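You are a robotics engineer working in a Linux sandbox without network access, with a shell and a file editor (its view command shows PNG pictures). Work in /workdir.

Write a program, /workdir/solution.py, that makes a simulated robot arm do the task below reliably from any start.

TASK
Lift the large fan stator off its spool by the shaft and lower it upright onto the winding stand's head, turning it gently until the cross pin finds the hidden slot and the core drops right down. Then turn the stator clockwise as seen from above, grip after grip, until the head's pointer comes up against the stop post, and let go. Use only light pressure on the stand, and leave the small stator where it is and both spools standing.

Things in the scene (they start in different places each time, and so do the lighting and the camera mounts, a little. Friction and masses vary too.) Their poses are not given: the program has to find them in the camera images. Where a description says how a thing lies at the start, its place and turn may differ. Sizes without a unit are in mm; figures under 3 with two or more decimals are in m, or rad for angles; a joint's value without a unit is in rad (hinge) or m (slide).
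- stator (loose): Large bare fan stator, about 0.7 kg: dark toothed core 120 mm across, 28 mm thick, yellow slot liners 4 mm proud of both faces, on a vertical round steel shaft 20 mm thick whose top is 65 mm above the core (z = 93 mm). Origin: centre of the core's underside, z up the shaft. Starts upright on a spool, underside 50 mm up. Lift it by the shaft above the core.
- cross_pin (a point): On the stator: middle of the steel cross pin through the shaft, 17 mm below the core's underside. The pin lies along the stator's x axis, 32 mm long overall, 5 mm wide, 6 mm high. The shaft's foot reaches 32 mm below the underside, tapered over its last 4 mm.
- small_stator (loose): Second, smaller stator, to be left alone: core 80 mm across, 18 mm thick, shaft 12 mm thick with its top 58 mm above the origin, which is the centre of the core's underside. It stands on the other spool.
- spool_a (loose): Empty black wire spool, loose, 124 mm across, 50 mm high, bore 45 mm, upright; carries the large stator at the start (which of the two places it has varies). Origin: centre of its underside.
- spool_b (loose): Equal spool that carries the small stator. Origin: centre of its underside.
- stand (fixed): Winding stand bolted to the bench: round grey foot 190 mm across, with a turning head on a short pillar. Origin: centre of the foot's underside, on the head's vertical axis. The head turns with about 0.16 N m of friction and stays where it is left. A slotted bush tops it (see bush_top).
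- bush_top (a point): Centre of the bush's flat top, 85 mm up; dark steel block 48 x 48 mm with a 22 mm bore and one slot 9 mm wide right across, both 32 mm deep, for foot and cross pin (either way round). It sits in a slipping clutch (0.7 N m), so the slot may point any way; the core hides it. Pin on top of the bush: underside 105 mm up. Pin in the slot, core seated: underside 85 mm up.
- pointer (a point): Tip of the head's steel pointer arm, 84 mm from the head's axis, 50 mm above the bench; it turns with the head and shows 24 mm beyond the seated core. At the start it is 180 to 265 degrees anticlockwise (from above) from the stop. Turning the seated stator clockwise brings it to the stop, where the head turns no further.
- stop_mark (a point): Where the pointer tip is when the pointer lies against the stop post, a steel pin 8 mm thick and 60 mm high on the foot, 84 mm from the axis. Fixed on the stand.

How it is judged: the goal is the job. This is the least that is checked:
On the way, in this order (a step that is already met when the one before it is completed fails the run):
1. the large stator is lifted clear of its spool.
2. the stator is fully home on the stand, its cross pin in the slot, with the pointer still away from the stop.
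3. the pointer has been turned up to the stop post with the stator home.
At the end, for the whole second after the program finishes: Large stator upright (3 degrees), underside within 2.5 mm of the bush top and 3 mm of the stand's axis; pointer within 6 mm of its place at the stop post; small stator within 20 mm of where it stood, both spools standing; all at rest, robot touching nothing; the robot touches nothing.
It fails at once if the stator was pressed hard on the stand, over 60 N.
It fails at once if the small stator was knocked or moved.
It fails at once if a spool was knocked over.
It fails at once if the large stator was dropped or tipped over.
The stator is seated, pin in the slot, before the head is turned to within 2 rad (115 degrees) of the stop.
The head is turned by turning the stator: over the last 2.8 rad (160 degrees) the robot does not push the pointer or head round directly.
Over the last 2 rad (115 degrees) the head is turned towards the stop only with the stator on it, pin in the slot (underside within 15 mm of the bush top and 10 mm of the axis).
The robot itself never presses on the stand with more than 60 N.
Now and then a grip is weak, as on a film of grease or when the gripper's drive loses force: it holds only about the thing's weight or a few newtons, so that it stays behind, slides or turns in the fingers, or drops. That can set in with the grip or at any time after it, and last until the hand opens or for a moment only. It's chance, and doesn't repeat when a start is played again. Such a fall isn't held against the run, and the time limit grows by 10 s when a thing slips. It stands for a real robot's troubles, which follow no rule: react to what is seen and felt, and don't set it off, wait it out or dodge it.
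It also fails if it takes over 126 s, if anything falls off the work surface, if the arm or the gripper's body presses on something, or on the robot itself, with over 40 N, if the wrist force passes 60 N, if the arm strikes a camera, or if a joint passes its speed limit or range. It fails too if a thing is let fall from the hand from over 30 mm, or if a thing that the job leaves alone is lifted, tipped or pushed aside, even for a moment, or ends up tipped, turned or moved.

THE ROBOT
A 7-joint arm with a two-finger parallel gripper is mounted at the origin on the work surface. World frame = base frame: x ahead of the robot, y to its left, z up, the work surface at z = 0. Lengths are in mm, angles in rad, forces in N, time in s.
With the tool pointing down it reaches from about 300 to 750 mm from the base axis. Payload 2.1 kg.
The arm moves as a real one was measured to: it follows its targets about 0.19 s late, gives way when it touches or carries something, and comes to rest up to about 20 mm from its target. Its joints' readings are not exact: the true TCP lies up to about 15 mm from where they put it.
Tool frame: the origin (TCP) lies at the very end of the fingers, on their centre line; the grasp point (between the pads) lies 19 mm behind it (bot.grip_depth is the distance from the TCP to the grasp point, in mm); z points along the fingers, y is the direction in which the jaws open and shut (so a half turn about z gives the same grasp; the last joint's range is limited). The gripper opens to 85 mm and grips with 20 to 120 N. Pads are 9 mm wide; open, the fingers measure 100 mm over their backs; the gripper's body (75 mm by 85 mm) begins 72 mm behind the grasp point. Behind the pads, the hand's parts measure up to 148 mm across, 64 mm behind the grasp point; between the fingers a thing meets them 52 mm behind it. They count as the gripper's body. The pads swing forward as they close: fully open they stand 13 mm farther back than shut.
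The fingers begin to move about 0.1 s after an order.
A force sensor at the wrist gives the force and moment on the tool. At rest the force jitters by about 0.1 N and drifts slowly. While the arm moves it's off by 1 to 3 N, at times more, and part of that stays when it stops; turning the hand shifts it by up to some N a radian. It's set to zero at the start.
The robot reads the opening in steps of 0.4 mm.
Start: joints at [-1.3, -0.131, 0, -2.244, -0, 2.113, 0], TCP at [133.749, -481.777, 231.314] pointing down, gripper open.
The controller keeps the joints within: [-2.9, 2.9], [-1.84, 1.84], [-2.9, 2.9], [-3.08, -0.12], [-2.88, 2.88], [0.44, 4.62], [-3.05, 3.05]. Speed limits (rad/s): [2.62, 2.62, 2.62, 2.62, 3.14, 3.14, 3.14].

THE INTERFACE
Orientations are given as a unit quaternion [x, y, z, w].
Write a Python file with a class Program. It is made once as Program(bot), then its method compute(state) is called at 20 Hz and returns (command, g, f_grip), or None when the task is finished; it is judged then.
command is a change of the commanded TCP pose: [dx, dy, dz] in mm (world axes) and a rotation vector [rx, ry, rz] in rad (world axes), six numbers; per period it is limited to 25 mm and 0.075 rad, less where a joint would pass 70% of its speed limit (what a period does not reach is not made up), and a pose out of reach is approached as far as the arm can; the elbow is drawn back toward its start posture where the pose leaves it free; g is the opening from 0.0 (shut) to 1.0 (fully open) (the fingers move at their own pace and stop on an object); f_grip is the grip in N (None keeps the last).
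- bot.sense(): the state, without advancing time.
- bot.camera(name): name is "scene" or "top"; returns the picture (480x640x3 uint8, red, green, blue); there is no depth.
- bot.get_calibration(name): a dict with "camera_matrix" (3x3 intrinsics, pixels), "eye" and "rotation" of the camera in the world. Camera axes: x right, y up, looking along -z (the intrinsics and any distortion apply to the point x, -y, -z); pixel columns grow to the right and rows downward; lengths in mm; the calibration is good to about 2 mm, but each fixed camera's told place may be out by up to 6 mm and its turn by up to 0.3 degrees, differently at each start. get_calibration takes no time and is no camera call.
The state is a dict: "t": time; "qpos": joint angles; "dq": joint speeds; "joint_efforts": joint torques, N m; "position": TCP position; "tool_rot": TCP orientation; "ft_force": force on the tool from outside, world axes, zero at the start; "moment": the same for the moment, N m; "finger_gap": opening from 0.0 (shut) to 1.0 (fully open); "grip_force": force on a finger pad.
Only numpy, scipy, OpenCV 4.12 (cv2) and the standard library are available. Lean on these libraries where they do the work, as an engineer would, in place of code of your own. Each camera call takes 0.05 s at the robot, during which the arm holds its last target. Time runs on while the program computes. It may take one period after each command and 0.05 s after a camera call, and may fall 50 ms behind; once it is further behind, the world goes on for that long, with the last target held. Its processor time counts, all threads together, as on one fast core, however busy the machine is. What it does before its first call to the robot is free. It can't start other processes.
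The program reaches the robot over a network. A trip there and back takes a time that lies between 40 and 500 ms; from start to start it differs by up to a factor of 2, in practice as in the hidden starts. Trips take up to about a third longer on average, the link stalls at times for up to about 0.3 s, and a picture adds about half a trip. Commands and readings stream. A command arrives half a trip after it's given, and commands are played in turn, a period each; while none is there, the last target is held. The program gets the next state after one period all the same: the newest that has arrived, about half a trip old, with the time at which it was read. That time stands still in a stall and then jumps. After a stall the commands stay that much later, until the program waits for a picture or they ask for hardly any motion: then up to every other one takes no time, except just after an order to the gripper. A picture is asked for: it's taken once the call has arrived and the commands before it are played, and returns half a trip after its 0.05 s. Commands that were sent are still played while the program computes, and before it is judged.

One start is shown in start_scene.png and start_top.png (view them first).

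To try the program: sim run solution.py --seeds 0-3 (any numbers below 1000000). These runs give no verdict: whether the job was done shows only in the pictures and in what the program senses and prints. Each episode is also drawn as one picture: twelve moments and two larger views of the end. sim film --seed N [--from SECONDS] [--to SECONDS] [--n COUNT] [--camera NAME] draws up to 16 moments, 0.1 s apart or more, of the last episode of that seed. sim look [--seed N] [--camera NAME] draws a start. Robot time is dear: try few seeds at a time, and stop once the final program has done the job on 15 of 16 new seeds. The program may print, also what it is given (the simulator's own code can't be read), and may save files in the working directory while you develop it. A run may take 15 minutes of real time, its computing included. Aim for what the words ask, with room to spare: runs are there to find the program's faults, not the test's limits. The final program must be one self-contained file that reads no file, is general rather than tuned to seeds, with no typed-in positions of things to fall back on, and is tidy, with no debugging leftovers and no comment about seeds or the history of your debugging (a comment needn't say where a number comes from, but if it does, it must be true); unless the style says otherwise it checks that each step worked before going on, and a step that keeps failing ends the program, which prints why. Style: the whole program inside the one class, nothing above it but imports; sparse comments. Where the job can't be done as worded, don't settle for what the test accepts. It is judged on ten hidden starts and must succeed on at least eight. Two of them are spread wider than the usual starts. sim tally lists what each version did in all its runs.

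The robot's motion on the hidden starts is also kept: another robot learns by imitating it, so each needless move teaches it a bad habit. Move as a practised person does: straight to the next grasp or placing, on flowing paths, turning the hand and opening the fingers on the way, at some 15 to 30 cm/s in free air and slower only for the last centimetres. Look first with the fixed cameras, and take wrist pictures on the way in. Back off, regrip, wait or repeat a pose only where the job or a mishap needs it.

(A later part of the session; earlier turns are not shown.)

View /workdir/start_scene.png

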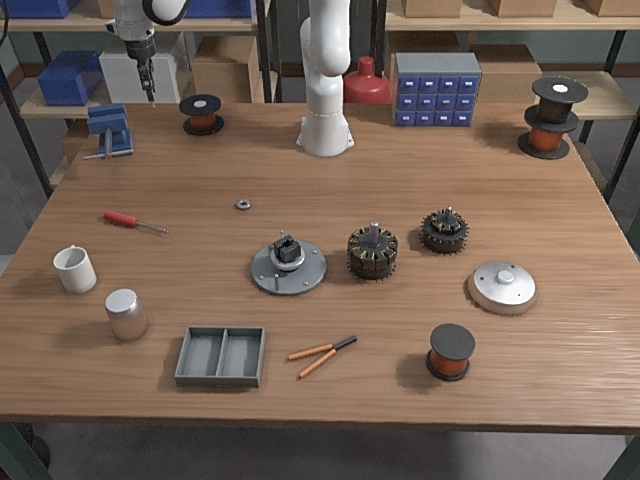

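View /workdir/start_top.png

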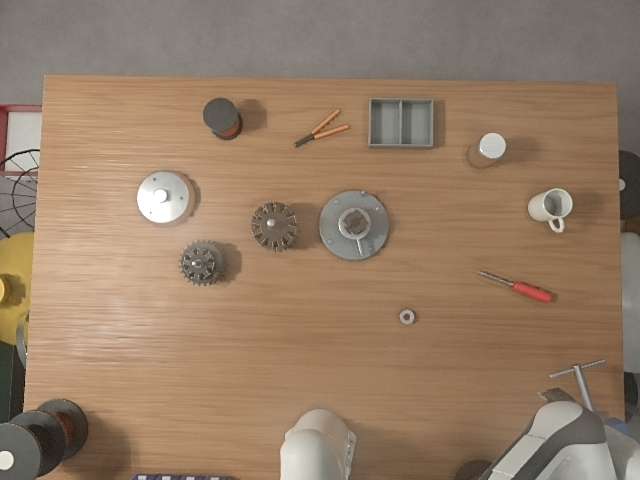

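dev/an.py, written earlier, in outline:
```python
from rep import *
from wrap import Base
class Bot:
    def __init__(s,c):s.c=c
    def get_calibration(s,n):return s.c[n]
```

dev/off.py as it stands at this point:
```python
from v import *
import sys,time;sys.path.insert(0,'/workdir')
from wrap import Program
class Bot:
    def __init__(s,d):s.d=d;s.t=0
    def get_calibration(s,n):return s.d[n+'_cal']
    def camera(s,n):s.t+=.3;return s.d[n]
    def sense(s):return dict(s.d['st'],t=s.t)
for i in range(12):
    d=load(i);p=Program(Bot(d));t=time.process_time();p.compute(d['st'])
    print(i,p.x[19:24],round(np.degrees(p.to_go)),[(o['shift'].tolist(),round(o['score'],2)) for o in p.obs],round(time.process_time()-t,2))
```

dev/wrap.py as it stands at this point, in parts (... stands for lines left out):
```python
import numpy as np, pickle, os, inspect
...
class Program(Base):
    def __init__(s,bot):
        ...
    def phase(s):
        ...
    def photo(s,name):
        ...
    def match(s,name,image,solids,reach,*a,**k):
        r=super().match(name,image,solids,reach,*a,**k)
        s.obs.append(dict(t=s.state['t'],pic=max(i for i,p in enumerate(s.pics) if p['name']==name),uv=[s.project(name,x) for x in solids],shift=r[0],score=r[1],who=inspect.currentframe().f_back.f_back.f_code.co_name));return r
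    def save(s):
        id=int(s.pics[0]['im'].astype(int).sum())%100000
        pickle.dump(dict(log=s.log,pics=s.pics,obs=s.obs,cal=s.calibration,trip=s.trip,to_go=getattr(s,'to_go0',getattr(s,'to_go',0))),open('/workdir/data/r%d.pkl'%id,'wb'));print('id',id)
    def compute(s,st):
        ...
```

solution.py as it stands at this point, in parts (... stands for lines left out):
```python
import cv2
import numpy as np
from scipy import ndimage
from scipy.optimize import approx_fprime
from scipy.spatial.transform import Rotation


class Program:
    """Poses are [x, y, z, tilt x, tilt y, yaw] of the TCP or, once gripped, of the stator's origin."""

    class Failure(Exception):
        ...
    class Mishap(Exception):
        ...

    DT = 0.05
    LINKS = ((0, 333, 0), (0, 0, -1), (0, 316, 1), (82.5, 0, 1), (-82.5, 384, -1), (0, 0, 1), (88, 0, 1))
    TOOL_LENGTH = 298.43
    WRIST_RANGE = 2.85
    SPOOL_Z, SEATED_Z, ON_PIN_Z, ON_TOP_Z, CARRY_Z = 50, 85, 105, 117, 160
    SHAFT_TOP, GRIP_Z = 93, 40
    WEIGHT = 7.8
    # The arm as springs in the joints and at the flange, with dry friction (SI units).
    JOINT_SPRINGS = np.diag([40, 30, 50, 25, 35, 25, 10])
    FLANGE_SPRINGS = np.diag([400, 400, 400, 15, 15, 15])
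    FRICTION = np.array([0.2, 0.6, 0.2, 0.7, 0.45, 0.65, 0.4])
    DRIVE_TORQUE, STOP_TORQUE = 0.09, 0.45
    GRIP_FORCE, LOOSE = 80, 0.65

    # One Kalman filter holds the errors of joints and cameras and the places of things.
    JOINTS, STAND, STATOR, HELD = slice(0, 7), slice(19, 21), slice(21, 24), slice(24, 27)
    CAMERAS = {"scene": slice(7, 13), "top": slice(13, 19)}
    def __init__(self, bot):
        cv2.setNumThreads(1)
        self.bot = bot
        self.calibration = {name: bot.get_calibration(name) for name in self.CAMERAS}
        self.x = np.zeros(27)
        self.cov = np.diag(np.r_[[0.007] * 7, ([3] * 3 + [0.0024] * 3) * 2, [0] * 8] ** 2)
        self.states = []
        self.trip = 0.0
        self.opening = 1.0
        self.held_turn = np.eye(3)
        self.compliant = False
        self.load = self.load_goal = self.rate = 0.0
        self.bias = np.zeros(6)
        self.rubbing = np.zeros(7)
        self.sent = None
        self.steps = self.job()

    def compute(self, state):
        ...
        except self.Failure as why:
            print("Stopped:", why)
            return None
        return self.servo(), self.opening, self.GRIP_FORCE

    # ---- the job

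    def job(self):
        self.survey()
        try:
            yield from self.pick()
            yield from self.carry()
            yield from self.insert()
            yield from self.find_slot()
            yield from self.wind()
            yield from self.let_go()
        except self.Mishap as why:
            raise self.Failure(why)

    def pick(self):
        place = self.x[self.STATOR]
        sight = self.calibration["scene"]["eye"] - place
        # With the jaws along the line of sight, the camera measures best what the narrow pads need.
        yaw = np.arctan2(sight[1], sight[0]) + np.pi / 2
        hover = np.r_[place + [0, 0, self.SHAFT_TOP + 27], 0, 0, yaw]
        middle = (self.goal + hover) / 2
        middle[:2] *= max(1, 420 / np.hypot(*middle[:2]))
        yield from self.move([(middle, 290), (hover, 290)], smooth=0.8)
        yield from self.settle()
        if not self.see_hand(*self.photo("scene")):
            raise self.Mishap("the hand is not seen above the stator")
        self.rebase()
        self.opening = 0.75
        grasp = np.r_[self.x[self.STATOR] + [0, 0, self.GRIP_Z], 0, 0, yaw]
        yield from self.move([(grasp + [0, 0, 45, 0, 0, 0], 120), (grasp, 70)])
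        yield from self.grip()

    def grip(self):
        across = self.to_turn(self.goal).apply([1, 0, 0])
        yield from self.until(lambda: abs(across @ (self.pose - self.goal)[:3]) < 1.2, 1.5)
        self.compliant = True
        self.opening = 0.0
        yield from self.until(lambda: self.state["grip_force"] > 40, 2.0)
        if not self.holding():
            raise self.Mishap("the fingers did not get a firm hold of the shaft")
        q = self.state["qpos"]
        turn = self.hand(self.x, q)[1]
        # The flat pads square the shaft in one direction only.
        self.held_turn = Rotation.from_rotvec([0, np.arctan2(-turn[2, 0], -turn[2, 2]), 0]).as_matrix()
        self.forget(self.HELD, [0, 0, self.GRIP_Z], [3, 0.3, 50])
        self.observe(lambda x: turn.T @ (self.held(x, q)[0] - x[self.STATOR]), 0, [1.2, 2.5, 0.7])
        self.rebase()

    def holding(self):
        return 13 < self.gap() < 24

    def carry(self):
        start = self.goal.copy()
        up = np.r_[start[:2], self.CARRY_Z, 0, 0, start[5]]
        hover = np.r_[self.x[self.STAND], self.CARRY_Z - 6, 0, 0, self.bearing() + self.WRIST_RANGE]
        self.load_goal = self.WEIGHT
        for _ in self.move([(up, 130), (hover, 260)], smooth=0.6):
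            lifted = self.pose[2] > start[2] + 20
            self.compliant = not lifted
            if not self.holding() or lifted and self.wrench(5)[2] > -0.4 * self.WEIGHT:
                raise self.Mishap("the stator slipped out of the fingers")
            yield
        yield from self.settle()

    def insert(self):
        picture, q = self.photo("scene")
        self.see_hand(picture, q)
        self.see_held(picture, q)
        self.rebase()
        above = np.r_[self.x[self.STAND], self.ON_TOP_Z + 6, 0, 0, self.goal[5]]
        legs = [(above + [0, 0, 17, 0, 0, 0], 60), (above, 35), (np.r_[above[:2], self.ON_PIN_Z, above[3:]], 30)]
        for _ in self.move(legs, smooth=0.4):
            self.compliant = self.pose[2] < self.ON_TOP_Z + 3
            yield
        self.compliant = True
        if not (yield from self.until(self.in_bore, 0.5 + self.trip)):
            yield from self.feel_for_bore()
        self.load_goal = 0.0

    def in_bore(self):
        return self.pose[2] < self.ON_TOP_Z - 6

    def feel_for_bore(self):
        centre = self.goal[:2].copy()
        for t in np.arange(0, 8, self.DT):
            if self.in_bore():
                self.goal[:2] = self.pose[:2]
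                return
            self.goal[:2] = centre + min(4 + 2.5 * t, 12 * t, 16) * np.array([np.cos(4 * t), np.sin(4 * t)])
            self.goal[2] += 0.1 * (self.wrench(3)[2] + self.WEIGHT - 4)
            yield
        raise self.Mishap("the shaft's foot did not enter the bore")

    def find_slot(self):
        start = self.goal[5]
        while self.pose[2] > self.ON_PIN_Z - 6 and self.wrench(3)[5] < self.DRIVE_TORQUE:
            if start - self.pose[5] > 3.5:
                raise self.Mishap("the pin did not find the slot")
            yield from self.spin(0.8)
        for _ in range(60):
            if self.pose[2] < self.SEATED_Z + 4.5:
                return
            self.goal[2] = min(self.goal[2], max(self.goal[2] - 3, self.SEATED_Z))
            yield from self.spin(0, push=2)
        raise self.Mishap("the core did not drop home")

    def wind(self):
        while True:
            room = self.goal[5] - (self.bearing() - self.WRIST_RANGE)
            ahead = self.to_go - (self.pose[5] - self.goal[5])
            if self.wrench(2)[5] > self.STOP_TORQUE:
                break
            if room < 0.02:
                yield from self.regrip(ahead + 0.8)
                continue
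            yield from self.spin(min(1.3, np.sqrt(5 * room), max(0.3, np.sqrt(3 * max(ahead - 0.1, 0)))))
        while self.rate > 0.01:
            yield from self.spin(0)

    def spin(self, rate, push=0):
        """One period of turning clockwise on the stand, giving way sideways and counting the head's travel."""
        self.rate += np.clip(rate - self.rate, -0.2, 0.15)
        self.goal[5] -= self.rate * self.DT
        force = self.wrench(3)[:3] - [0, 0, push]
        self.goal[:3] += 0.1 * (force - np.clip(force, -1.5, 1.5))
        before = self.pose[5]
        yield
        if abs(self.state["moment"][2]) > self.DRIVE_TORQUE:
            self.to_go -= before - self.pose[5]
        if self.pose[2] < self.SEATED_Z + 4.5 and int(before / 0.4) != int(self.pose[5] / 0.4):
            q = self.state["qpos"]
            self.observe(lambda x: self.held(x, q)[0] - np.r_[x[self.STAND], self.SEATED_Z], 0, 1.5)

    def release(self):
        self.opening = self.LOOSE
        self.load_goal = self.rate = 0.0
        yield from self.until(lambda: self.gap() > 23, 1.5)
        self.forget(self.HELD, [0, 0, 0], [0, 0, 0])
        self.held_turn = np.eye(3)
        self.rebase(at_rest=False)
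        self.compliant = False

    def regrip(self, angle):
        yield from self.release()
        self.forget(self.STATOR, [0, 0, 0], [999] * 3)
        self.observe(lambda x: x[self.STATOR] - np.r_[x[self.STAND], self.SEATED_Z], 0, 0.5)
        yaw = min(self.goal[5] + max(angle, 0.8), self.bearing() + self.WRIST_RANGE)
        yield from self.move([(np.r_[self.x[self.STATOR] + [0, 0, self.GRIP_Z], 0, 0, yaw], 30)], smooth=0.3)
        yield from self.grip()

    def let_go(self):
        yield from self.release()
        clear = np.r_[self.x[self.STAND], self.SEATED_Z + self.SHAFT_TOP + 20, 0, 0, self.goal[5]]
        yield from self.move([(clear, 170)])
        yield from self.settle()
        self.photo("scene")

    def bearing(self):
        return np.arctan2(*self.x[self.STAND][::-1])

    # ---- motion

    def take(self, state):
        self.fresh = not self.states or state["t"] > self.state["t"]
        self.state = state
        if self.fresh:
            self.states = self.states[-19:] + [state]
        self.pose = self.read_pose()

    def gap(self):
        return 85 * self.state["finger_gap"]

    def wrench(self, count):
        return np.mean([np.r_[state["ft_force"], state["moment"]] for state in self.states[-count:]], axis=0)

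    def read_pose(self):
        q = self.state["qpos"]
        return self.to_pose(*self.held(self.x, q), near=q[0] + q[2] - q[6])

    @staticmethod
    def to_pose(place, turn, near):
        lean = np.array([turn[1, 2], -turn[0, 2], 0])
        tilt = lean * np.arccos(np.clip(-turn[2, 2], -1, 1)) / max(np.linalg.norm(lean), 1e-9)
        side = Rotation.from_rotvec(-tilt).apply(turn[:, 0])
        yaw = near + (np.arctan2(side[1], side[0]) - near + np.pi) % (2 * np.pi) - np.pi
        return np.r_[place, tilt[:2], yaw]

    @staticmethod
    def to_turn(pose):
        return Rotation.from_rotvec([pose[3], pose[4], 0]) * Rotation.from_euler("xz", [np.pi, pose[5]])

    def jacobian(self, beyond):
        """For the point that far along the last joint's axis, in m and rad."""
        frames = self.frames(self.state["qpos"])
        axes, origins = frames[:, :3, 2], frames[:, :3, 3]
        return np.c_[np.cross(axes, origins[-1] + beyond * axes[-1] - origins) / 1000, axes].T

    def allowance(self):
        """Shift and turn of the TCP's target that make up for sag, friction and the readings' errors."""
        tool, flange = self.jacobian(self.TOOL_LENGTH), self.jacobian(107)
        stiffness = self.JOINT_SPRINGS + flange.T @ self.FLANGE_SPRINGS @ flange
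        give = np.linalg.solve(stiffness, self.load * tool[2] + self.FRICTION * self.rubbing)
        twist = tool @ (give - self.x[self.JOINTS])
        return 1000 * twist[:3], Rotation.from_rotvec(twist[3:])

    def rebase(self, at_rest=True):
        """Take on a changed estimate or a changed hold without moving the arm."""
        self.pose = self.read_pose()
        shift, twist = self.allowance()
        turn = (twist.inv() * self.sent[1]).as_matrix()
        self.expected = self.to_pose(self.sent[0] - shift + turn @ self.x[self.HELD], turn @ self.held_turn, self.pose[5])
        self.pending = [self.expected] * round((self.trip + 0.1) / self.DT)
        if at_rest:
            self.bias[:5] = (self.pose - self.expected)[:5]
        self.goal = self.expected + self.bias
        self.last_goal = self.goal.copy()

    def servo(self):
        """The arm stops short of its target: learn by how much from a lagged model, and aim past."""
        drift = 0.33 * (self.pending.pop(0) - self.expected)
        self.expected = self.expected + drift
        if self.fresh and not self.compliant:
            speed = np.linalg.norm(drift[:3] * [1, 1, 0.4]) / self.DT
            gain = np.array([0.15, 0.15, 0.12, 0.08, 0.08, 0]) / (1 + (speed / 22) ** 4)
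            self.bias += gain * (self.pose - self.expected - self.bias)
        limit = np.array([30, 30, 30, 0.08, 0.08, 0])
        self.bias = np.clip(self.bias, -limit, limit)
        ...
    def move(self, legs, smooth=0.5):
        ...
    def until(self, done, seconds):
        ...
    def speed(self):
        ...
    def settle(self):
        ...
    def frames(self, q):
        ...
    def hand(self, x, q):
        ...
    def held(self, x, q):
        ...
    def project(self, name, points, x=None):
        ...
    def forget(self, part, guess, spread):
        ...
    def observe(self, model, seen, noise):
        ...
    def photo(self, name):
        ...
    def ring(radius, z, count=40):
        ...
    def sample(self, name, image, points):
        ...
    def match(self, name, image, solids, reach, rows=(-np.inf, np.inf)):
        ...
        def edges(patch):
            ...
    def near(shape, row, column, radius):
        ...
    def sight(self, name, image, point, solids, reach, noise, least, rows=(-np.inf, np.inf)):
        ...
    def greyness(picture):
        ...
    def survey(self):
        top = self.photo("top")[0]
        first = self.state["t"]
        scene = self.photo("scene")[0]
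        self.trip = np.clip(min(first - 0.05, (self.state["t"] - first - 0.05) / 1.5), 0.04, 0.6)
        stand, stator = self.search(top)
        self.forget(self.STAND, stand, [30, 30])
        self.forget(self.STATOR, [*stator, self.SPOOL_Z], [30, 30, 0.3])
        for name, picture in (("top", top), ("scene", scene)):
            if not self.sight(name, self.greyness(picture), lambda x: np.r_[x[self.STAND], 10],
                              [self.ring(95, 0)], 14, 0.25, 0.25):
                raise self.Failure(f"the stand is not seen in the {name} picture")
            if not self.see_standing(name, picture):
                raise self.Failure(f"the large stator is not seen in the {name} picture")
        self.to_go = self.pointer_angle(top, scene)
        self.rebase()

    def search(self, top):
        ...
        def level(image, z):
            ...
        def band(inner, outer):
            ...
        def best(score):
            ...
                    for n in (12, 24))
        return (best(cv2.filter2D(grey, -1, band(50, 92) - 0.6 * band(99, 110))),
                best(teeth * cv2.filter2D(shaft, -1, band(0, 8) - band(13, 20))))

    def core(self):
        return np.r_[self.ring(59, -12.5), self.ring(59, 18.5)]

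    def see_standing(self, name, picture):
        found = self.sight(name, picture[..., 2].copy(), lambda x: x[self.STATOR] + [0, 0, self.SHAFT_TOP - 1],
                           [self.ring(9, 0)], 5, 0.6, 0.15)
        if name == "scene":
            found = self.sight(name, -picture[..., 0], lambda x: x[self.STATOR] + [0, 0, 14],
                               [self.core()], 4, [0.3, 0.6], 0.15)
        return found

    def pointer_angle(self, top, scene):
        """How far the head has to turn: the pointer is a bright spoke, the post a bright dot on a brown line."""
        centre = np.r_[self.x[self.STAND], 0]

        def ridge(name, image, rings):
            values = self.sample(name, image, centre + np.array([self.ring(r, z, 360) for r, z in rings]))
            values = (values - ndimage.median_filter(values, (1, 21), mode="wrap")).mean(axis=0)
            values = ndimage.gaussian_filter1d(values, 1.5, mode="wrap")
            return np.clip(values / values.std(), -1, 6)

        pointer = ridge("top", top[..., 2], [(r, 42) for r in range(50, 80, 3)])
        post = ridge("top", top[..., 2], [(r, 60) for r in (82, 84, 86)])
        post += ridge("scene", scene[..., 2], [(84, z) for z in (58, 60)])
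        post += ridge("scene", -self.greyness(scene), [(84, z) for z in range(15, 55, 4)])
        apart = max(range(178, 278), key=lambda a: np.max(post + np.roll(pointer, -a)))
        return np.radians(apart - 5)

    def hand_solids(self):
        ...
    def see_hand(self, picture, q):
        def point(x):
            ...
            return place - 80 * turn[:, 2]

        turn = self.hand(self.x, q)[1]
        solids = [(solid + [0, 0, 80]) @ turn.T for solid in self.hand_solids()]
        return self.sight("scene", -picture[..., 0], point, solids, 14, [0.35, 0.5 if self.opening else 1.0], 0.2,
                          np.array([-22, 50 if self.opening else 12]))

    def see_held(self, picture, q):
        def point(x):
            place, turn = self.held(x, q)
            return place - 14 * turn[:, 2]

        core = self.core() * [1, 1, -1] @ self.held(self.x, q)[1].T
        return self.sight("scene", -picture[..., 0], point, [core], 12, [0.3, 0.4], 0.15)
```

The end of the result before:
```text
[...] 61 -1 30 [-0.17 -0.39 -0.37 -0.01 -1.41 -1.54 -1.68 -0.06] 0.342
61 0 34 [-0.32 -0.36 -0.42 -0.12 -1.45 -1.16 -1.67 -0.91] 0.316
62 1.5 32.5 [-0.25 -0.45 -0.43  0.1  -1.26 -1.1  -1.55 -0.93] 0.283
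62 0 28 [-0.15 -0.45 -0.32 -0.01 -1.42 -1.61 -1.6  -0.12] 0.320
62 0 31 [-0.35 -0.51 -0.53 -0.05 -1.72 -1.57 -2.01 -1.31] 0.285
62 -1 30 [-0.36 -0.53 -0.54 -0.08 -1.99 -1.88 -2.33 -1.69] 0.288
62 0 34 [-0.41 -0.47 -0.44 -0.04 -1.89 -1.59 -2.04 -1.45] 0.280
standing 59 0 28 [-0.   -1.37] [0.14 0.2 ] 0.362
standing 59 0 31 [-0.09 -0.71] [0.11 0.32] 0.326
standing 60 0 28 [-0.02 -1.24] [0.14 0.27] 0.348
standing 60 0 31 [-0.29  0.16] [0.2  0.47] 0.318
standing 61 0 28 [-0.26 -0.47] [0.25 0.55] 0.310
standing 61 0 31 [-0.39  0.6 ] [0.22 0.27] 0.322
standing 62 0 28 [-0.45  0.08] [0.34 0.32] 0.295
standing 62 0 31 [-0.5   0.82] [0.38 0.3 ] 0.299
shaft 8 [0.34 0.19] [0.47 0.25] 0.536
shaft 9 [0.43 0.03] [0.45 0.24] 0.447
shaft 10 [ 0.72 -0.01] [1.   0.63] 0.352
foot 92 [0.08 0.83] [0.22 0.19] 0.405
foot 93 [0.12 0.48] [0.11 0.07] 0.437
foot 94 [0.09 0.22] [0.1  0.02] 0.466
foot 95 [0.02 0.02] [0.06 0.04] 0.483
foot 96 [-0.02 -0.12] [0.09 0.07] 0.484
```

```bash
cd /workdir/dev; cat > cal2.py <<'E'
from an import *
for id in sys.argv[1:]:
    r=rd(id);p=Base(Bot(r['cal']));pc=r['pics'][-1];p.x=r['pics'][2]['x'].copy();im=pc['im'].astype(np.float32)
    c=np.r_[p.x[p.STAND],0];out=[];i0=r['pics'][1]['im'].astype(np.float32)
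    for nm,img,sol in(('core',-im[...,0],[np.r_[p.ring(59.6,85),p.ring(59.6,113)]+c]),('top',im[...,2].copy(),[p.ring(8,174)+c]),('foot',p.greyness(i0),[p.ring(95.5,6)+c]),('footB',i0[...,2].copy(),[p.ring(93,12)+c]),('footR',-i0[...,0],[np.r_[p.ring(95,0),p.ring(95,12)]+c])):
        sh,sc=p.match('scene',img,sol,3);out.append(f'{nm} {sh} {sc:.2f}')
    best=[]
    for a in np.radians(np.arange(0,90,6)):
        sq=Rot.from_euler('z',a).apply(np.array([[x,y,z] for x in(-24,24) for y in(-24,24) for z in(53,85)]))
        best.append(p.match('scene',-i0[...,0],[sq+c],3))
    print(id,*out,'bush',max(best,key=lambda b:b[1]))
D=[]
for i in range(12):
    d=load(i);p=Base(Bot({n:d[n+'_cal'] for n in('top','scene')}));p.bot.camera=lambda n:d[n];p.bot.sense=lambda:d['st'];p.compute(d['st']);i0=d['scene'].astype(np.float32);c=np.r_[p.x[p.STAND],0]
    best=[]
    for a in np.radians(np.arange(0,90,6)):
        sq=Rot.from_euler('z',a).apply(np.array([[x,y,z] for x in(-24,24) for y in(-24,24) for z in(53,85)]))
        best.append(p.match('scene',-i0[...,0],[sq+c],3))
    b=max(best,key=lambda b:b[1]);f=p.match('scene',p.greyness(i0),[p.ring(95.5,6)+c],3)[0];fb=p.match('scene',i0[...,2].copy(),[p.ring(93,12)+c],3)[0];D.append([*(b[0]-f),b[1],*(fb-f)])
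print(np.array(D),np.mean(D,0),np.std(D,0))
E
python3 cal2.py 49229 80944 56644
```

```text
49229 core [-0.43 -0.95] 0.42 top [-0.08 -0.52] 0.55 foot [-0.06 -1.34] 0.53 footB [0.25 0.03] 0.49 footR [ 0.34 -1.21] 0.25 bush (array([0.07, 0.6 ]), np.float32(0.47719446))
80944 core [-0.68 -1.25] 0.41 top [-0.68 -1.01] 0.55 foot [-0.22 -1.21] 0.51 footB [0.08 0.27] 0.43 footR [-0.19 -0.74] 0.25 bush (array([ 0.16, -0.38]), np.float32(0.33479857))
56644 core [-0.27 -0.84] 0.45 top [ 0.53 -0.18] 0.41 foot [-0.   -1.12] 0.49 footB [0.52 0.31] 0.50 footR [-2.49  0.79] 0.21 bush (array([0.23, 0.78]), np.float32(0.38769022))
[[ 0.06  1.69  0.44  0.57  1.16]
 [ 0.36  0.85  0.32  0.29  1.52]
 [ 0.11  1.91  0.47  0.3   1.33]
 [ 0.23  1.93  0.39  0.52  1.46]
 [-0.29  2.73  0.34  0.56  1.43]
 [-0.06  1.52  0.48  0.36  1.68]
 [ 0.05  1.98  0.41  0.61  1.23]
 [-0.05  1.75  0.47  0.59  1.39]
 [ 0.25  1.87  0.52  1.03  1.54]
 [ 0.73  3.21  0.45  0.58  1.63]
 [-0.16  1.98  0.44  0.56  1.64]
 [-0.49  1.39  0.46  0.3   1.29]] [0.06 1.9  0.43 0.52 1.44] [0.3  0.58 0.06 0.2  0.16]
```

```bash
cd /workdir; cat > dev/ed.py <<'E'
s=open('/workdir/solution.py').read()
def between(a,b,new):
    global s
    i=s.index(a);j=s.index(b,i);s=s[:i]+new+s[j:]
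def rep(a,b):
    global s
    assert a in s,a
    s=s.replace(a,b)
def done(): open('/workdir/solution.py','w').write(s)
E
python3 - <<'E'
exec(open('dev/ed.py').read())
rep("np.r_[self.ring(59, -12.5), self.ring(59, 18.5)]","np.r_[self.ring(59.6, -14), self.ring(59.6, 14)]")
rep("np.r_[x[self.STAND], 10]","np.r_[x[self.STAND], 6.5]")
rep("[self.ring(95, 0)], 14","[self.ring(95.5, 0)], 14")
between("    def see_standing","    def pointer_angle",'''    def see_standing(self, name, picture):
        if name == "top":
            return self.sight(name, picture[..., 2].copy(), lambda x: x[self.STATOR] + [0, 0, self.SHAFT_TOP],
                              [self.ring(9, 0)], 5, 0.5, 0.15)
        return self.sight(name, -picture[..., 0], lambda x: x[self.STATOR] + [0, 0, 14],
                          [self.core() + self.OUTLINE_SHIFT], 5, [0.3, 0.4], 0.15)

''')
rep('[core], 12','[core + self.OUTLINE_SHIFT], 12')
rep("    WEIGHT = 7.8\n","    WEIGHT = 7.8\n    OUTLINE_SHIFT = (0, -1, 0)\n")
rep('''                              [self.ring(95.5, 0)], 14, 0.25, 0.25)''','''                              [self.ring(95.5, 0)], 14, 0.25, 0.25)''')
rep("        self.x = np.zeros(27)\n","        self.x = np.zeros(27)\n        self.x[self.JOINTS] = np.array([4, -1, 3.5, -8, 1.5, -5.5, 0]) / 1000\n")
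rep("[0.007] * 7","[0.006] * 7")
rep("self.pose[2] > self.ON_PIN_Z - 6 and self.wrench(3)[5] < self.DRIVE_TORQUE:","self.pose[2] > self.ON_PIN_Z - 5:")
rep("        self.goal[:3] += 0.1 * (force - np.clip(force, -1.5, 1.5))\n","        self.goal[:3] += np.clip(0.1 * (force - np.clip(force, -1.5, 1.5)), -0.25, 0.5)\n")
rep('''        if abs(self.state["moment"][2]) > self.DRIVE_TORQUE:
            self.to_go -= before - self.pose[5]
''','')
rep('''        self.fresh = not self.states or state["t"] > self.state["t"]
''','''        self.fresh = not self.states or state["t"] > self.state["t"]
        if self.states and abs(state["moment"][2]) > self.DRIVE_TORQUE:
            self.to_go -= state["qpos"][6] - self.state["qpos"][6]
''')
rep("self.load = self.load_goal = self.rate = 0.0","self.load = self.load_goal = self.rate = self.to_go = 0.0")
rep("room = self.goal[5] - (self.bearing() - self.WRIST_RANGE)",'room = self.WRIST_RANGE + 0.07 - self.state["qpos"][6] - (self.pose[5] - self.goal[5])')
rep("ahead + 0.8","ahead + 0.5")
rep("max(0.3, np.sqrt(3 * max(ahead - 0.1, 0)))","max(0.35, np.sqrt(3 * max(ahead, 0)))")
done()
w=open('dev/wrap.py').read()
w=w.replace("s.obs=[];","s.obs=[];s.ev=[];")
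w=w.replace("    def save(s):","""    def observe(s,model,seen,noise):
        H=np.atleast_2d(_ns['approx_fprime'](s.x.copy(),model,1e-5));s.ev.append(('obs',H,np.atleast_1d(seen-model(s.x))+H@s.x,np.square(noise)*np.ones(len(H)),s.phase()));super().observe(model,seen,noise)
    def forget(s,part,guess,spread):
        s.ev.append(('forget',part,np.array(guess,float),np.array(spread,float)));super().forget(part,guess,spread)
    def save(s):""").replace("dict(log=s.log,","dict(ev=s.ev,log=s.log,")
w=w.replace("print('id',id)","print('id',id,'to_go %.2f'%s.to_go,'t %.1f'%s.state['t'],sorted({p for l in s.log for p in l['ph'].split('/')}-{'move','until','settle','spin','pick','carry','insert','grip','wind','release','let_go','find_slot'}))")
open('dev/wrap.py','w').write(w)
E
cd dev; python3 off.py | sed 's/np.float32//g;s/\(\.[0-9][0-9]\)[0-9]*/\1/g'; cd ..; sim run dev/wrap.py --seeds 4-9
```

```text
0 [ 444.31 -247.57  449.07  385.25   50.04] 246 [([0.25, 0.42], (0.58)), ([0.10, 0.15], (0.74)), ([0.95, -4.70], (0.47)), ([0.04, -1.29], (0.35))] 0.43
1 [ 534.97 -183.61  563.48  278.88   50.05] 206 [([-0.00, -0.22], (0.55)), ([-0.60, -0.37], (0.7)), ([-3.29, 3.00], (0.5)), ([0.35, -1.10], (0.31))] 0.42
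2 [ 573.47 -213.54  504.58  211.27   50.03] 230 [([-0.02, 0.23], (0.59)), ([0.27, -0.33], (0.69)), ([3.26, -1.73], (0.53)), ([-1.00, -0.54], (0.38))] 0.41
3 [ 452.94 -201.74  611.88   77.83   50.  ] 188 [([0.34, -0.48], (0.54)), ([-0.12, -0.04], (0.7)), ([1.42, 0.30], (0.49)), ([-0.97, 0.03], (0.29))] 0.4
4 [ 541.81 -220.18  443.88  176.37   50.06] 231 [([0.68, -0.29], (0.54)), ([-0.39, 0.19], (0.71)), ([-0.51, -1.18], (0.49)), ([0.86, -1.25], (0.39))] 0.41
5 [ 501.29 -268.77  537.    245.05   50.04] 186 [([0.46, 0.13], (0.54)), ([-0.29, 0.26], (0.68)), ([-2.03, -0.46], (0.49)), ([1.15, -1.08], (0.38))] 0.39
6 [ 531.34 -224.23  554.92  168.53   49.98] 262 [([0.80, -0.18], (0.55)), ([-0.26, -0.52], (0.67)), ([0.29, 0.95], (0.5)), ([-0.03, 0.34], (0.34))] 0.37
7 [ 533.17 -202.95  534.44   88.16   49.98] 205 [([0.21, -0.17], (0.56)), ([-0.11, -0.44], (0.7)), ([2.49, -2.18], (0.47)), ([0.38, 0.33], (0.35))] 0.44
8 [ 466.95 -102.16  622.57   16.4    49.99] 252 [([0.03, 0.10], (0.55)), ([-0.21, -0.17], (0.72)), ([0.26, 1.99], (0.4)), ([0.26, 0.08], (0.36))] 0.42
9 [ 517.74 -283.67  574.55   88.39   50.05] 239 [([0.16, -0.18], (0.55)), ([0.07, -0.30], (0.72)), ([1.75, -2.08], (0.49)), ([-0.23, -0.90], (0.4))] 0.33
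10 [ 513.05 -149.77  649.67   67.64   50.01] 223 [([-0.01, 0.17], (0.53)), ([0.19, -0.57], (0.66)), ([2.21, 0.93], (0.46)), ([0.42, -0.12], (0.32))] 0.32
11 [ 494.83 -141.75  544.04  296.61   50.02] 193 [([0.02, 0.21], (0.6)), ([-0.31, -0.66], (0.75)), ([-1.45, 0.25], (0.53)), ([-0.09, -0.36], (0.41))] 0.31
seed 4: ran (23.84 s, 0.23 s of it while the program computed)
  peaks (forces smoothed over 0.04 s; joint_speed as a share of its limit): {'wrist_N': 8.07, 'joint_speed': 0.41}
  printed:
    id 78100 to_go -0.16 t 22.4 []
seed 5: ran (30.68 s, 0.28 s of it while the program computed)
  peaks (forces smoothed over 0.04 s; joint_speed as a share of its limit): {'wrist_N': 16.77, 'joint_speed': 0.41}
  printed:
    id 23672 to_go -0.30 t 29.2 ['regrip']
seed 6: ran (32.07 s, 0.34 s of it while the program computed)
  peaks (forces smoothed over 0.04 s; joint_speed as a share of its limit): {'wrist_N': 15.24, 'joint_speed': 0.42}
  printed:
    id 8975 to_go -0.24 t 30.6 ['regrip']
seed 7: ran (22.9 s, 0.22 s of it while the program computed)
  peaks (forces smoothed over 0.04 s; joint_speed as a share of its limit): {'wrist_N': 12.58, 'joint_speed': 0.43}
  printed:
    id 31556 to_go -0.34 t 21.5 []
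seed 8: ran (24.47 s, 0.19 s of it while the program computed)
  peaks (forces smoothed over 0.04 s; joint_speed as a share of its limit): {'wrist_N': 10.1, 'joint_speed': 0.51}
  printed:
    id 1864 to_go -0.27 t 23.0 []
seed 9: ran (22.65 s, 0.2 s of it while the program computed)
  peaks (forces smoothed over 0.04 s; joint_speed as a share of its limit): {'wrist_N': 7.07, 'joint_speed': 0.41}
  printed:
    id 47687 to_go -0.19 t 21.2 []
seed 4 drawn, picture: /workdir/pics/film_26_4.png
seed 5 drawn, picture: /workdir/pics/film_26_5.png
seed 6 drawn, picture: /workdir/pics/film_26_6.png
seed 7 drawn, picture: /workdir/pics/film_26_7.png
seed 8 drawn, picture: /workdir/pics/film_26_8.png
seed 9 drawn, picture: /workdir/pics/film_26_9.png
6 run
```

```bash
cd /workdir/dev; python3 an.py 0 78100 23672 8975 31556 1864 47687; python3 cal2.py 78100 23672 8975 31556 1864 47687 | head -6 | sed 's/footR.*//'; cat > fin.py <<'E'
from an import *
L=[]
for id in sys.argv[1:]:
    r=rd(id);p=Base(Bot(r['cal']));pc=r['pics'][-1];p.x=pc['x'];u=p.project('scene',np.r_[p.x[19:21],75])
    a=cv2.resize(cv2.getRectSubPix(pc['im'],(96,96),tuple(u)),None,fx=4,fy=4,interpolation=cv2.INTER_CUBIC);cv2.putText(a,id,(5,20),0,.6,(255,255,255),2);L.append(a)
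sheet(L,4,384)
E
cat > kin.py <<'E'
from an import *
from scipy.optimize import minimize
R=[rd(i)['ev'] for i in sys.argv[1:]]
def nll(m,sq,ev,show=False):
    x=np.r_[m,np.zeros(20)];C=np.diag(np.r_[[sq]*7,([3]*3+[.0024]*3)*2,[0]*8]**2);o=0
    for e in ev:
        if e[0]=='forget':
            _,p,g,s=e;x[p]=g;C[p]=0;C[:,p]=0;C[p,p]=np.diag(s**2)
        else:
            _,H,z,n,ph=e
            S=H@C@H.T+np.diag(n);v=z-H@x;o+=v@np.linalg.solve(S,v)+np.linalg.slogdet(S)[1];K=np.linalg.solve(S,H@C).T;x=x+K@v;C=C-K@S@K.T
            if show and 'spin' not in ph:print(v,end='')
    if show:print()
    return o
for sq in(.0003,.001,.002,.003,.005):
    f=minimize(lambda m:sum(nll(m/1000,sq,e) for e in R)+(m**2).sum()/8**2,np.zeros(7));print(sq,f.x,f.fun,sum(nll(np.zeros(7),sq,e) for e in R))
    if sq==.002:m=f.x/1000
for e in R:nll(m,.002,e,True)
E
python3 kin.py 78100 23672 8975 31556 1864 47687; python3 fin.py 80944 56644 78100 23672 8975 31556 1864 47687
```

View /workdir/z.png

```text
78100 first [0.84 1.2 ] fit0 [0.43 0.11] ecc [ 2.17 -0.94] span 4.5 pin 0.1 seat 0.7 held [ 0.03 -0.   36.91] dq [  5.96  -0.88   6.12 -10.8    2.07  -5.69   0.  ]
23672 first [-0.38  0.43] fit0 [-1.28 -0.08] ecc [ 1.41 -0.2 ] span 5.4 pin -0.5 seat -0.3 held [-1.65 -0.01 38.91] dq [ 4.62  1.14  4.73 -9.72  2.01 -4.66 -0.  ]
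8975 first [-0.03  0.57] fit0 [-0.71 -0.63] ecc [ 1.24 -0.31] span 5.2 pin -0.4 seat -0.1 held [-0.72 -0.02 39.63] dq [ 5.01  1.64  5.43 -8.02  2.37 -3.84 -0.  ]
31556 first [ 0.08 -0.16] fit0 [-0.   -0.42] ecc [ 1.77 -0.39] span 4.3 pin 0.1 seat 0.2 held [ 0.52 -0.   37.75] dq [  5.08   0.81   4.99 -10.01   1.95  -5.58  -0.  ]
1864 first [-1.85 -0.02] fit0 [-2.35  0.17] ecc [ 2.12 -1.6 ] span 4.8 pin -1.2 seat -0.9 held [ 0.26  0.04 42.51] dq [ 2.86  2.24  1.35 -8.9   2.73 -4.81  0.  ]
47687 first [-0.93  0.33] fit0 [-2.48 -0.13] ecc [ 3.51 -1.15] span 4.6 pin -0.4 seat 0.1 held [-0.84  0.03 41.04] dq [  5.52  -0.79   6.66 -10.37   3.21  -5.2    0.  ]
78100 core [-0.8   0.37] 0.45 top [-0.09  1.05] 0.41 foot [-0.07  0.01] 0.49 footB [0.48 1.44] 0.49 
23672 core [-0.65  0.09] 0.46 top [-0.23  0.47] 0.51 foot [-0.15 -0.07] 0.49 footB [0.24 1.58] 0.43 
8975 core [-0.06 -0.14] 0.46 top [ 0.76 -0.38] 0.53 foot [ 0.02 -0.22] 0.51 footB [0.74 0.98] 0.44 
31556 core [-0.2   0.18] 0.42 top [0.12 0.76] 0.49 foot [-0.02 -0.12] 0.47 footB [0.51 1.27] 0.48 
1864 core [-0.19  0.56] 0.43 top [0.62 0.65] 0.59 foot [-0.03 -0.18] 0.40 footB [1.01 1.35] 0.37 
47687 core [-0.49  0.21] 0.43 top [-0.1   0.41] 0.57 foot [ 0.02 -0.04] 0.49 footB [0.55 1.55] 0.45 
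0.0003 [-3.88  3.36  9.73 -9.19 16.25 -3.56 -0.79] 557.6241719236748 802.4035913516923
0.001 [-3.88  3.38  9.69 -9.09 16.11 -3.65 -0.8 ] 559.9042769503368 753.9842223632662
0.002 [-3.87  3.38  9.61 -8.97 15.87 -3.64 -0.81] 565.4802740931067 688.1408084459032
0.003 [-3.87  3.34  9.49 -8.88 15.66 -3.46 -0.82] 571.6181951517968 651.7696281396677
0.005 [-3.88  3.2   9.18 -8.66 15.22 -2.92 -0.83] 582.7888191933279 623.6872018395728
[-0.22 -0.3 ][-0.36  0.18][-0.51 -1.19][ 0.9  -1.26][-0.43 -0.69][ 0.97  0.27 -4.24][0.82 0.45][-0.4   0.72][ 0.25 -0.5  -2.13][-0.36 -1.02  0.16][-0.82 -0.91  0.18][-1.06 -0.74  0.14][-1.26 -0.54  0.13][-1.74  0.04  0.15][-1.49  0.31  0.15][-1.26  0.66  0.19][-1.06  0.83  0.17][-0.91  0.98  0.29]
[0.47 0.09][-0.29  0.28][-2.03 -0.47][ 1.18 -1.07][-0.62  0.37][-1.53  1.18 -2.24][0.29 0.52][-0.54  0.52][-0.7   0.98  0.52][0.08 0.66 0.34][0.3  0.56 0.19][0.53 0.57 0.1 ][0.62 0.43 0.02][ 0.45  0.04 -0.02][ 499.38 -268.67   85.  ][3.71 1.06 0.74][-0.43  0.51  0.07]
[ 0.8  -0.19][-0.28 -0.52][0.3  0.96][-0.05  0.34][-0.51 -0.22][-0.75 -0.06 -1.8 ][-0.49  0.85][-0.56  0.63][-0.58  0.5   0.23][-0.26  0.53  0.11][-0.05  0.48  0.08][0.01 0.38 0.07][-0.    0.42  0.1 ][0.02 0.67 0.1 ][ 530.66 -222.93   85.  ][-0.03  0.1  -1.15][0.18 0.2  0.14][0.13 0.16 0.08][0.41 0.17 0.14]
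[ 0.21 -0.19][-0.13 -0.46][ 2.5 -2.2][0.37 0.35][ 0.12 -0.01][ 0.52  0.75 -3.03][0.41 0.3 ][-0.29  0.11][-0.58 -0.44 -0.33][-0.65 -0.24 -0.08][-0.59 -0.02  0.03][-0.66  0.13  0.05][-0.82  0.59  0.08][-0.63  0.56  0.09][-0.68  0.64  0.02][-0.76  0.68  0.04]
[0.04 0.11][-0.23 -0.18][0.24 1.98][0.32 0.03][-0.74  1.65][-1.    2.72  1.38][ 0.56 -0.11][ 0.16 -0.22][ 1.5  -1.1   1.01][ 0.66 -1.62  0.6 ][ 0.47 -1.99  0.26][ 0.2  -1.98  0.14][-0.52 -1.67  0.17][-1.59 -0.79  0.28][-1.48 -0.25  0.36][-1.39  0.29  0.39][-1.35  0.85  0.42][-0.92  1.05  0.47]
[ 0.16 -0.18][ 0.07 -0.29][ 1.78 -2.07][-0.25 -0.91][0.55 1.01][ 0.31  4.23 -1.27][1.   0.89][-0.6   1.27][ 2.58 -0.83 -1.9 ][ 0.48 -1.18  0.21][-0.52 -1.22  0.26][-1.23 -0.81  0.22][-1.83 -0.18  0.22][-2.28  1.44  0.24][-1.61  1.55  0.24][-1.33  1.87  0.17][-0.81  1.84  0.16][-0.42  1.7   0.21]
```

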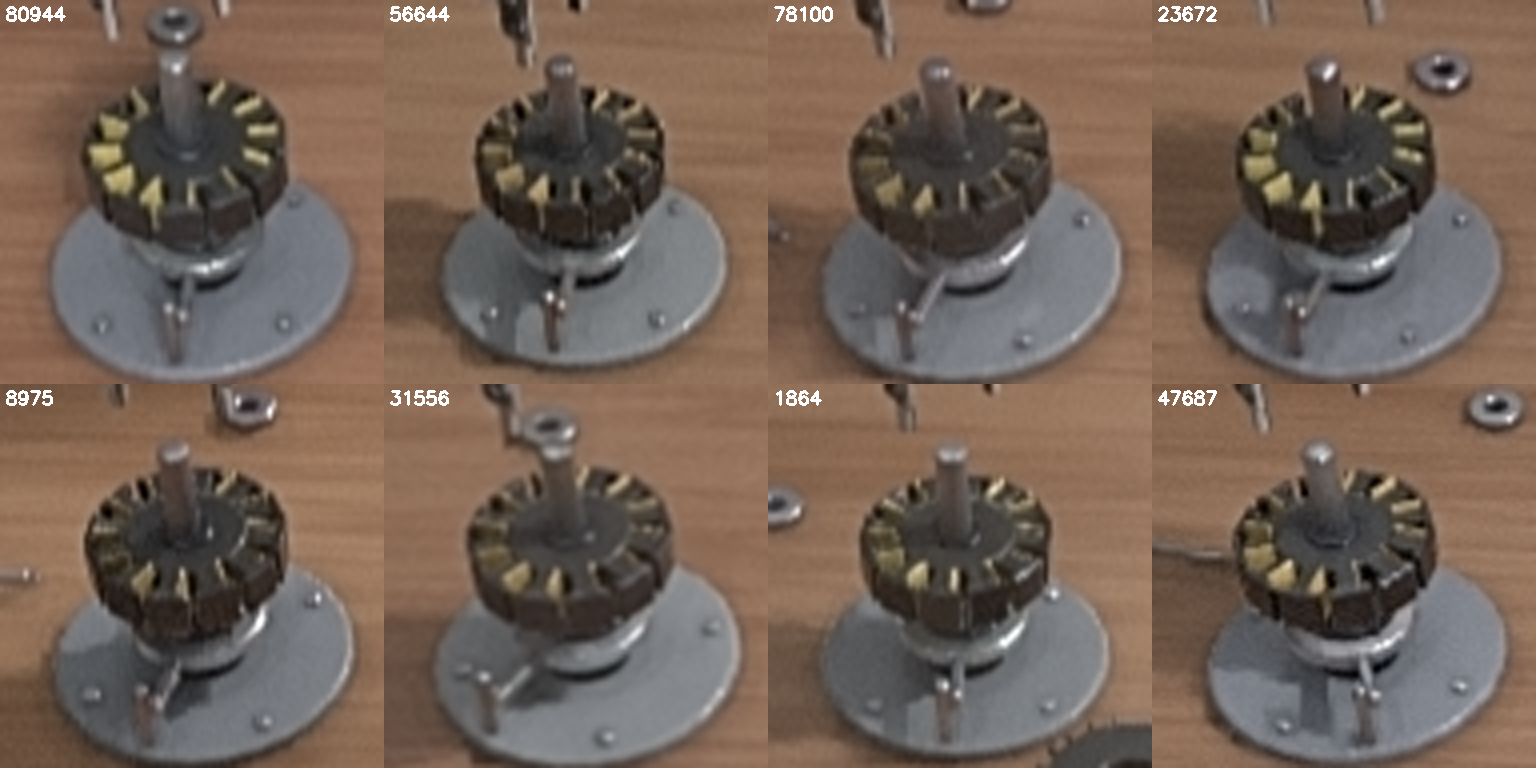

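```bash
cd /workdir; cp solution.py dev/sol_v3.py; python3 - <<'E'
exec(open('dev/ed.py').read())
rep("from scipy.optimize import approx_fprime","from scipy.optimize import approx_fprime, differential_evolution")
rep("np.array([4, -1, 3.5, -8, 1.5, -5.5, 0]) / 1000","self.READING_ERROR")
rep("    WEIGHT = 7.8\n","    WEIGHT = 7.8\n    READING_ERROR = np.array([-4, 3, 10, -9, 16, -4, -1]) / 1000\n")
rep("[0.006] * 7","[0.004] * 7")
rep("self.rate = self.to_go = 0.0","self.rate = self.to_go = self.idle = 0.0\n        self.tilt = np.zeros(2)")
between("    def job","    def bearing",'''    def job(self):
        self.survey()
        for _ in range(5):
            try:
                yield from self.pick()
                yield from self.seat()
                yield from self.wind()
                yield from self.let_go()
                return
            except self.Mishap as why:
                print("Trying again:", why)
            yield from self.recover()
        raise self.Failure("too many mishaps")

    def shaft_pose(self, height, yaw):
        return np.r_[self.x[self.STATOR] + height * self.axis(self.tilt), self.tilt, yaw]

    def pick(self):
        sight = self.calibration["scene"]["eye"] - self.x[self.STATOR]
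        # With the jaws along the line of sight, the camera measures best what the narrow pads need.
        yaw = np.arctan2(sight[1], sight[0]) + np.pi / 2
        hover = self.shaft_pose(self.SHAFT_TOP + 27, yaw)
        high = np.r_[hover[:2], max(hover[2], 170), hover[3:]]
        middle = (self.goal + high) / 2
        middle[:2] *= max(1, min(420, np.hypot(*high[:2])) / np.hypot(*middle[:2]))
        yield from self.move([(middle, 290), (high, 290), (hover, 150)], smooth=0.8)
        yield from self.settle()
        self.see_hand(*self.photo("scene"))
        self.rebase()
        self.opening = 0.75
        legs = [(self.shaft_pose(self.SHAFT_TOP - 8, yaw), 120), (self.shaft_pose(self.GRIP_Z, yaw), 70)]
        for _ in self.move(legs):
            if np.linalg.norm(self.wrench(2)[:3]) > 15:
                raise self.Mishap("the hand met something on its way to the shaft")
            yield
        yield from self.grip()

    def grip(self):
        across = self.to_turn(self.goal).apply([1, 0, 0])
        yield from self.until(lambda: abs(across @ (self.pose - self.goal)[:3]) < 1.2, 1.5)
        self.compliant = True
        for _ in range(3):
            self.opening = 0.0
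            firm = yield from self.until(lambda: self.state["grip_force"] > 40, 1.3 + self.trip)
            if firm or not self.holding():
                break
            self.opening = self.LOOSE
            yield from self.until(lambda: self.gap() > 30, 1.5)
        if not (firm and self.holding()):
            raise self.Mishap("the fingers did not get a firm hold of the shaft")
        q = self.state["qpos"]
        turn = self.hand(self.x, q)[1]
        # The flat pads square the shaft in one direction only.
        down = -self.axis(self.tilt) @ turn
        self.held_turn = Rotation.from_rotvec([0, np.arctan2(down[0], down[2]), 0]).as_matrix()
        self.forget(self.HELD, [0, 0, self.GRIP_Z], [3, 0.3, 50])
        self.observe(lambda x: turn.T @ (self.held(x, q)[0] - x[self.STATOR]), 0, [1.2, 2.5, 0.7])
        self.rebase()
        self.idle = 0.0

    def holding(self):
        return 13 < self.gap() < 24

    def hanging(self):
        return self.holding() and self.wrench(5)[2] < -0.4 * self.WEIGHT

    def seated(self, place):
        return np.linalg.norm(place[:2] - self.x[self.STAND]) < 10 and place[2] < self.SEATED_Z + 5

    def seat(self):
        for _ in range(4):
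            if self.seated(self.pose):
                return
            if not (yield from self.carry()):
                yield from self.until(lambda: not self.holding(), 0.7 + self.trip)
                if not self.hanging():
                    raise self.Mishap("the stator slipped in the fingers")
            elif (yield from self.insert()) and not (yield from self.find_slot()):
                yield from self.stop_turning()
                self.see_held()
        if not self.seated(self.pose):
            raise self.Failure("the stator does not go home on the stand")

    def carry(self):
        start = self.goal.copy()
        up = np.r_[start[:2], self.CARRY_Z, 0, 0, start[5]]
        hover = np.r_[self.x[self.STAND], self.CARRY_Z - 6, 0, 0, self.bearing() + self.WRIST_RANGE]
        self.load_goal = self.WEIGHT
        for _ in self.move([(up, 130), (hover, 260)], smooth=0.6):
            self.compliant = self.pose[2] < min(start[2] + 20, self.CARRY_Z - 15)
            if not (self.holding() if self.compliant else self.hanging()):
                return False
            yield
        self.compliant = False
        yield from self.settle()
        return self.hanging() and self.see_held()

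    def insert(self):
        above = np.r_[self.x[self.STAND], self.ON_TOP_Z + 6, 0, 0, self.goal[5]]
        legs = [(above + [0, 0, 17, 0, 0, 0], 60), (above, 35), (np.r_[above[:2], self.ON_PIN_Z, above[3:]], 30)]
        for _ in self.move(legs, smooth=0.4):
            self.compliant = self.pose[2] < self.ON_TOP_Z + 3
            if self.pose[2] > self.ON_TOP_Z + 6 and not self.hanging():
                return False
            yield
        self.compliant = True
        entered = yield from self.until(self.in_bore, 0.5 + self.trip)
        return entered or (yield from self.feel_for_bore())

    def in_bore(self):
        return self.pose[2] < self.ON_TOP_Z - 6

    def feel_for_bore(self):
        centre = self.goal[:2].copy()
        for t in np.arange(0, 6, self.DT):
            if self.in_bore():
                self.goal[:2] = self.pose[:2]
                return True
            self.goal[:2] = centre + min(12 * t, 4 + 2.5 * t) * np.array([np.cos(4 * t), np.sin(4 * t)])
            self.goal[2] += 0.1 * (self.wrench(3)[2] + self.WEIGHT - 4)
            yield
        return False

    def find_slot(self):
        self.load_goal = 0.0
        start, to_go = self.goal[5], self.to_go
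        while self.pose[2] > self.ON_PIN_Z - 5:
            if start - self.pose[5] > 3.5 or to_go - self.to_go > 0.35:
                return False
            yield from self.spin(0.8)
        for _ in range(60):
            if self.seated(self.pose):
                self.idle = 0.0
                return True
            self.goal[2] = min(self.goal[2], max(self.goal[2] - 3, self.SEATED_Z))
            yield from self.spin(0, push=3)
        raise self.Mishap("the core did not drop home")

    def wind(self):
        slips = 0
        while self.wrench(2)[5] < self.STOP_TORQUE:
            lead = self.pose[5] - self.goal[5]
            room = self.WRIST_RANGE + 0.07 - self.state["qpos"][6] - lead
            ahead = self.to_go - lead
            if self.idle > 0.6 or self.to_go < -0.7:
                slips += 1
                if slips > 2:
                    raise self.Mishap("turning the shaft does not bring the head to its stop")
                yield from self.stop_turning()
                self.to_go = self.to_go if self.to_go > -0.2 else 1.5
                yield from self.regrip(self.to_go + 0.5 - max(room, 0))
            elif room < 0.02:
                yield from self.regrip(max(ahead + 0.5, 0.7))
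            else:
                yield from self.spin(min(1.3, np.sqrt(5 * room), max(0.35, np.sqrt(3 * max(ahead, 0)))))
        yield from self.stop_turning()

    def spin(self, rate, push=0):
        """One period of turning clockwise, with the stator's weight on the stand and giving way sideways."""
        self.rate += np.clip(rate - self.rate, -0.2, 0.15)
        self.goal[5] -= self.rate * self.DT
        force = self.wrench(3)[:3] - [0, 0, push]
        self.goal[:3] += np.clip(0.1 * (force - np.clip(force, -1.5, 1.5)), -0.25, 0.5)
        before = self.pose[5]
        yield
        if self.seated(self.pose) and self.idle == 0 and before // 0.4 != self.pose[5] // 0.4:
            q = self.state["qpos"]
            self.observe(lambda x: self.held(x, q)[0] - np.r_[x[self.STAND], self.SEATED_Z], 0, 1.5)

    def stop_turning(self):
        while self.rate > 0.01:
            yield from self.spin(0)

    def release(self):
        self.opening = self.LOOSE
        self.load_goal = self.rate = 0.0
        if not (yield from self.until(lambda: self.gap() > 23, 2.0)):
            raise self.Failure("the fingers do not open")
        self.forget(self.HELD, [0, 0, 0], [0, 0, 0])
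        self.held_turn = np.eye(3)
        self.rebase(at_rest=False)
        self.compliant = False

    def assume_seated(self):
        self.tilt = np.zeros(2)
        self.forget(self.STATOR, [*self.x[self.STAND], self.SEATED_Z], [999] * 3)
        self.observe(lambda x: x[self.STATOR] - np.r_[x[self.STAND], self.SEATED_Z], 0, 0.5)

    def regrip(self, angle):
        yield from self.release()
        self.assume_seated()
        yaw = min(self.goal[5] + max(angle, 0), self.bearing() + self.WRIST_RANGE)
        yield from self.move([(self.shaft_pose(self.GRIP_Z, yaw), 30)], smooth=0.3)
        yield from self.grip()

    def let_go(self):
        yield from self.release()
        self.assume_seated()
        yield from self.move([(self.shaft_pose(self.SHAFT_TOP + 20, self.goal[5]), 170)])
        yield from self.settle()
        if not self.still_standing():
            raise self.Mishap("the stator is not seen seated")

    def recover(self):
        """Let go, get clear and find the stator again, wherever it has come to rest."""
        yield from self.release()
        self.opening = 1.0
        out = self.goal + np.r_[70 * self.axis(self.goal[3:5]), 0, 0, 0]
        clear = np.r_[out[:2], max(self.goal[2], 205), 0, 0, out[5]]
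        yield from self.move([(out, 150), (clear, 200)] if self.goal[2] < 135 else [(clear, 200)])
        yield from self.settle()
        if self.still_standing():
            return
        bearing = max(np.arctan2(clear[1], clear[0]) - 0.85, -1.3)
        aside = np.r_[480 * np.cos(bearing), 480 * np.sin(bearing), 250, 0, 0, bearing + np.pi / 2]
        yield from self.move([(aside, 290)], smooth=0.8)
        yield from self.settle()
        self.locate(clear[:2])

''')
between("        if self.states and abs(","        self.state = state\n",'''        turned = state["qpos"][6] - self.state["qpos"][6] if self.states else 0
        if abs(state["moment"][2]) > self.DRIVE_TORQUE:
            self.to_go, self.idle = self.to_go - turned, 0.0
        else:
            self.idle += turned
''')
rep('''    @staticmethod
    def to_turn''','''    @staticmethod
    def axis(tilt):
        return Rotation.from_rotvec([*tilt, 0]).apply([0, 0, 1])

    @staticmethod
    def to_turn''')
s=s[:s.index("    def see_held")]+'''    def see_held(self):
        def point(x):
            place, turn = self.held(x, q)
            return place - 14 * turn[:, 2]

        picture, q = self.photo("scene")
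        self.see_hand(picture, q)
        core = self.core() @ self.held(self.x, q)[1].T + self.OUTLINE_SHIFT
        slide = abs(self.match("scene", -picture[..., 0], [point(self.x) + core], 18)[0][1])
        if slide > 2.2:
            self.cov[-1, -1] += 50 ** 2
        found = self.sight("scene", -picture[..., 0], point, [core], 6 + int(slide), [0.3, 0.4], 0.2)
        self.rebase()
        return found

    def still_standing(self):
        """Whether the scene camera shows the stator upright at or near its last resting place."""
        picture = self.photo("scene")[0]
        if np.hypot(*self.tilt) > 0.05:
            return False
        self.cov[self.STATOR, self.STATOR] += np.diag([25, 25, 0])
        if not self.see_standing("scene", picture):
            return False
        guess = np.r_[self.x[self.STATOR] + [0, 0, 14], 0, 0]
        return self.likeness("scene", self.cues(picture), guess[None])[0] > 1

    def cues(self, picture):
        blue = picture[..., 2]
        spots = cv2.GaussianBlur(blue, (0, 0), 1.5) - cv2.GaussianBlur(blue, (0, 0), 5)
        return cv2.GaussianBlur(np.log(picture[..., 0] + 20), (0, 0), 0.7), spots

    def likeness(self, name, cues, guesses):
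        return np.full(len(guesses), 2.0)

    def locate(self, near):
        raise self.Failure("stub")
'''
done()
E
cat > dev/inj.py <<'E'
exec(open('/workdir/dev/wrap.py').read())
W=Program
import json
class Program(W):
    """Development only: loosens the fingers once, to imitate a weak grip."""
    def compute(s,st):
        r=super().compute(st)
        if r is None: return None
        if not hasattr(s,'plan'):
            id=str(int(s.pics[0]['im'].astype(int).sum())%100000);s.plan=json.load(open('/workdir/dev/plan.json')).get(id);s.n=0;s.over=False;print('plan',s.plan)
        if s.plan and not s.over:
            ph,t0,dur,gap=s.plan
            if s.n or ph in s.phase(): s.n+=1
            if s.n>t0*20:
                if s.opening>0 or s.n>(t0+dur)*20: s.over=True
                else: return r[0],(gap/85 if st['finger_gap']*85>13 else 0),20
        return r
E
echo '{"78100":["carry",1.9,0.6,30],"31556":["carry",0.0,0.9,23],"47687":["carry",1.5,0.6,30]}' > dev/plan.json
sim run dev/inj.py --seeds 4,7,9
```

```text
seed 4: ran (17.19 s, 0.21 s of it while the program computed)
  peaks (forces smoothed over 0.04 s; joint_speed as a share of its limit): {'wrist_N': 8.04, 'joint_speed': 0.37}
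  printed:
    plan ['carry', 1.9, 0.6, 30]
    Trying again: the stator slipped in the fingers
    Stopped: stub
    id 78100 to_go 4.03 t 15.8 ['recover', 'seat']
seed 7: ran (29.99 s, 0.28 s of it while the program computed)
  peaks (forces smoothed over 0.04 s; joint_speed as a share of its limit): {'wrist_N': 13.8, 'joint_speed': 0.43}
  printed:
    plan ['carry', 0.0, 0.9, 23]
    Trying again: the stator slipped in the fingers
    id 31556 to_go -0.29 t 28.6 ['recover', 'seat', 'stop_turning']
seed 9: ran (23.9 s, 0.19 s of it while the program computed)
  peaks (forces smoothed over 0.04 s; joint_speed as a share of its limit): {'wrist_N': 6.99, 'joint_speed': 0.34}
  printed:
    plan ['carry', 1.5, 0.6, 30]
    Trying again: the stator slipped in the fingers
    Trying again: the fingers did not get a firm hold of the shaft
    Stopped: stub
    id 47687 to_go 4.17 t 22.5 ['recover', 'seat']
seed 4 drawn, picture: /workdir/pics/film_29_4.png
seed 7 drawn, picture: /workdir/pics/film_29_7.png
seed 9 drawn, picture: /workdir/pics/film_29_9.png
3 run
```

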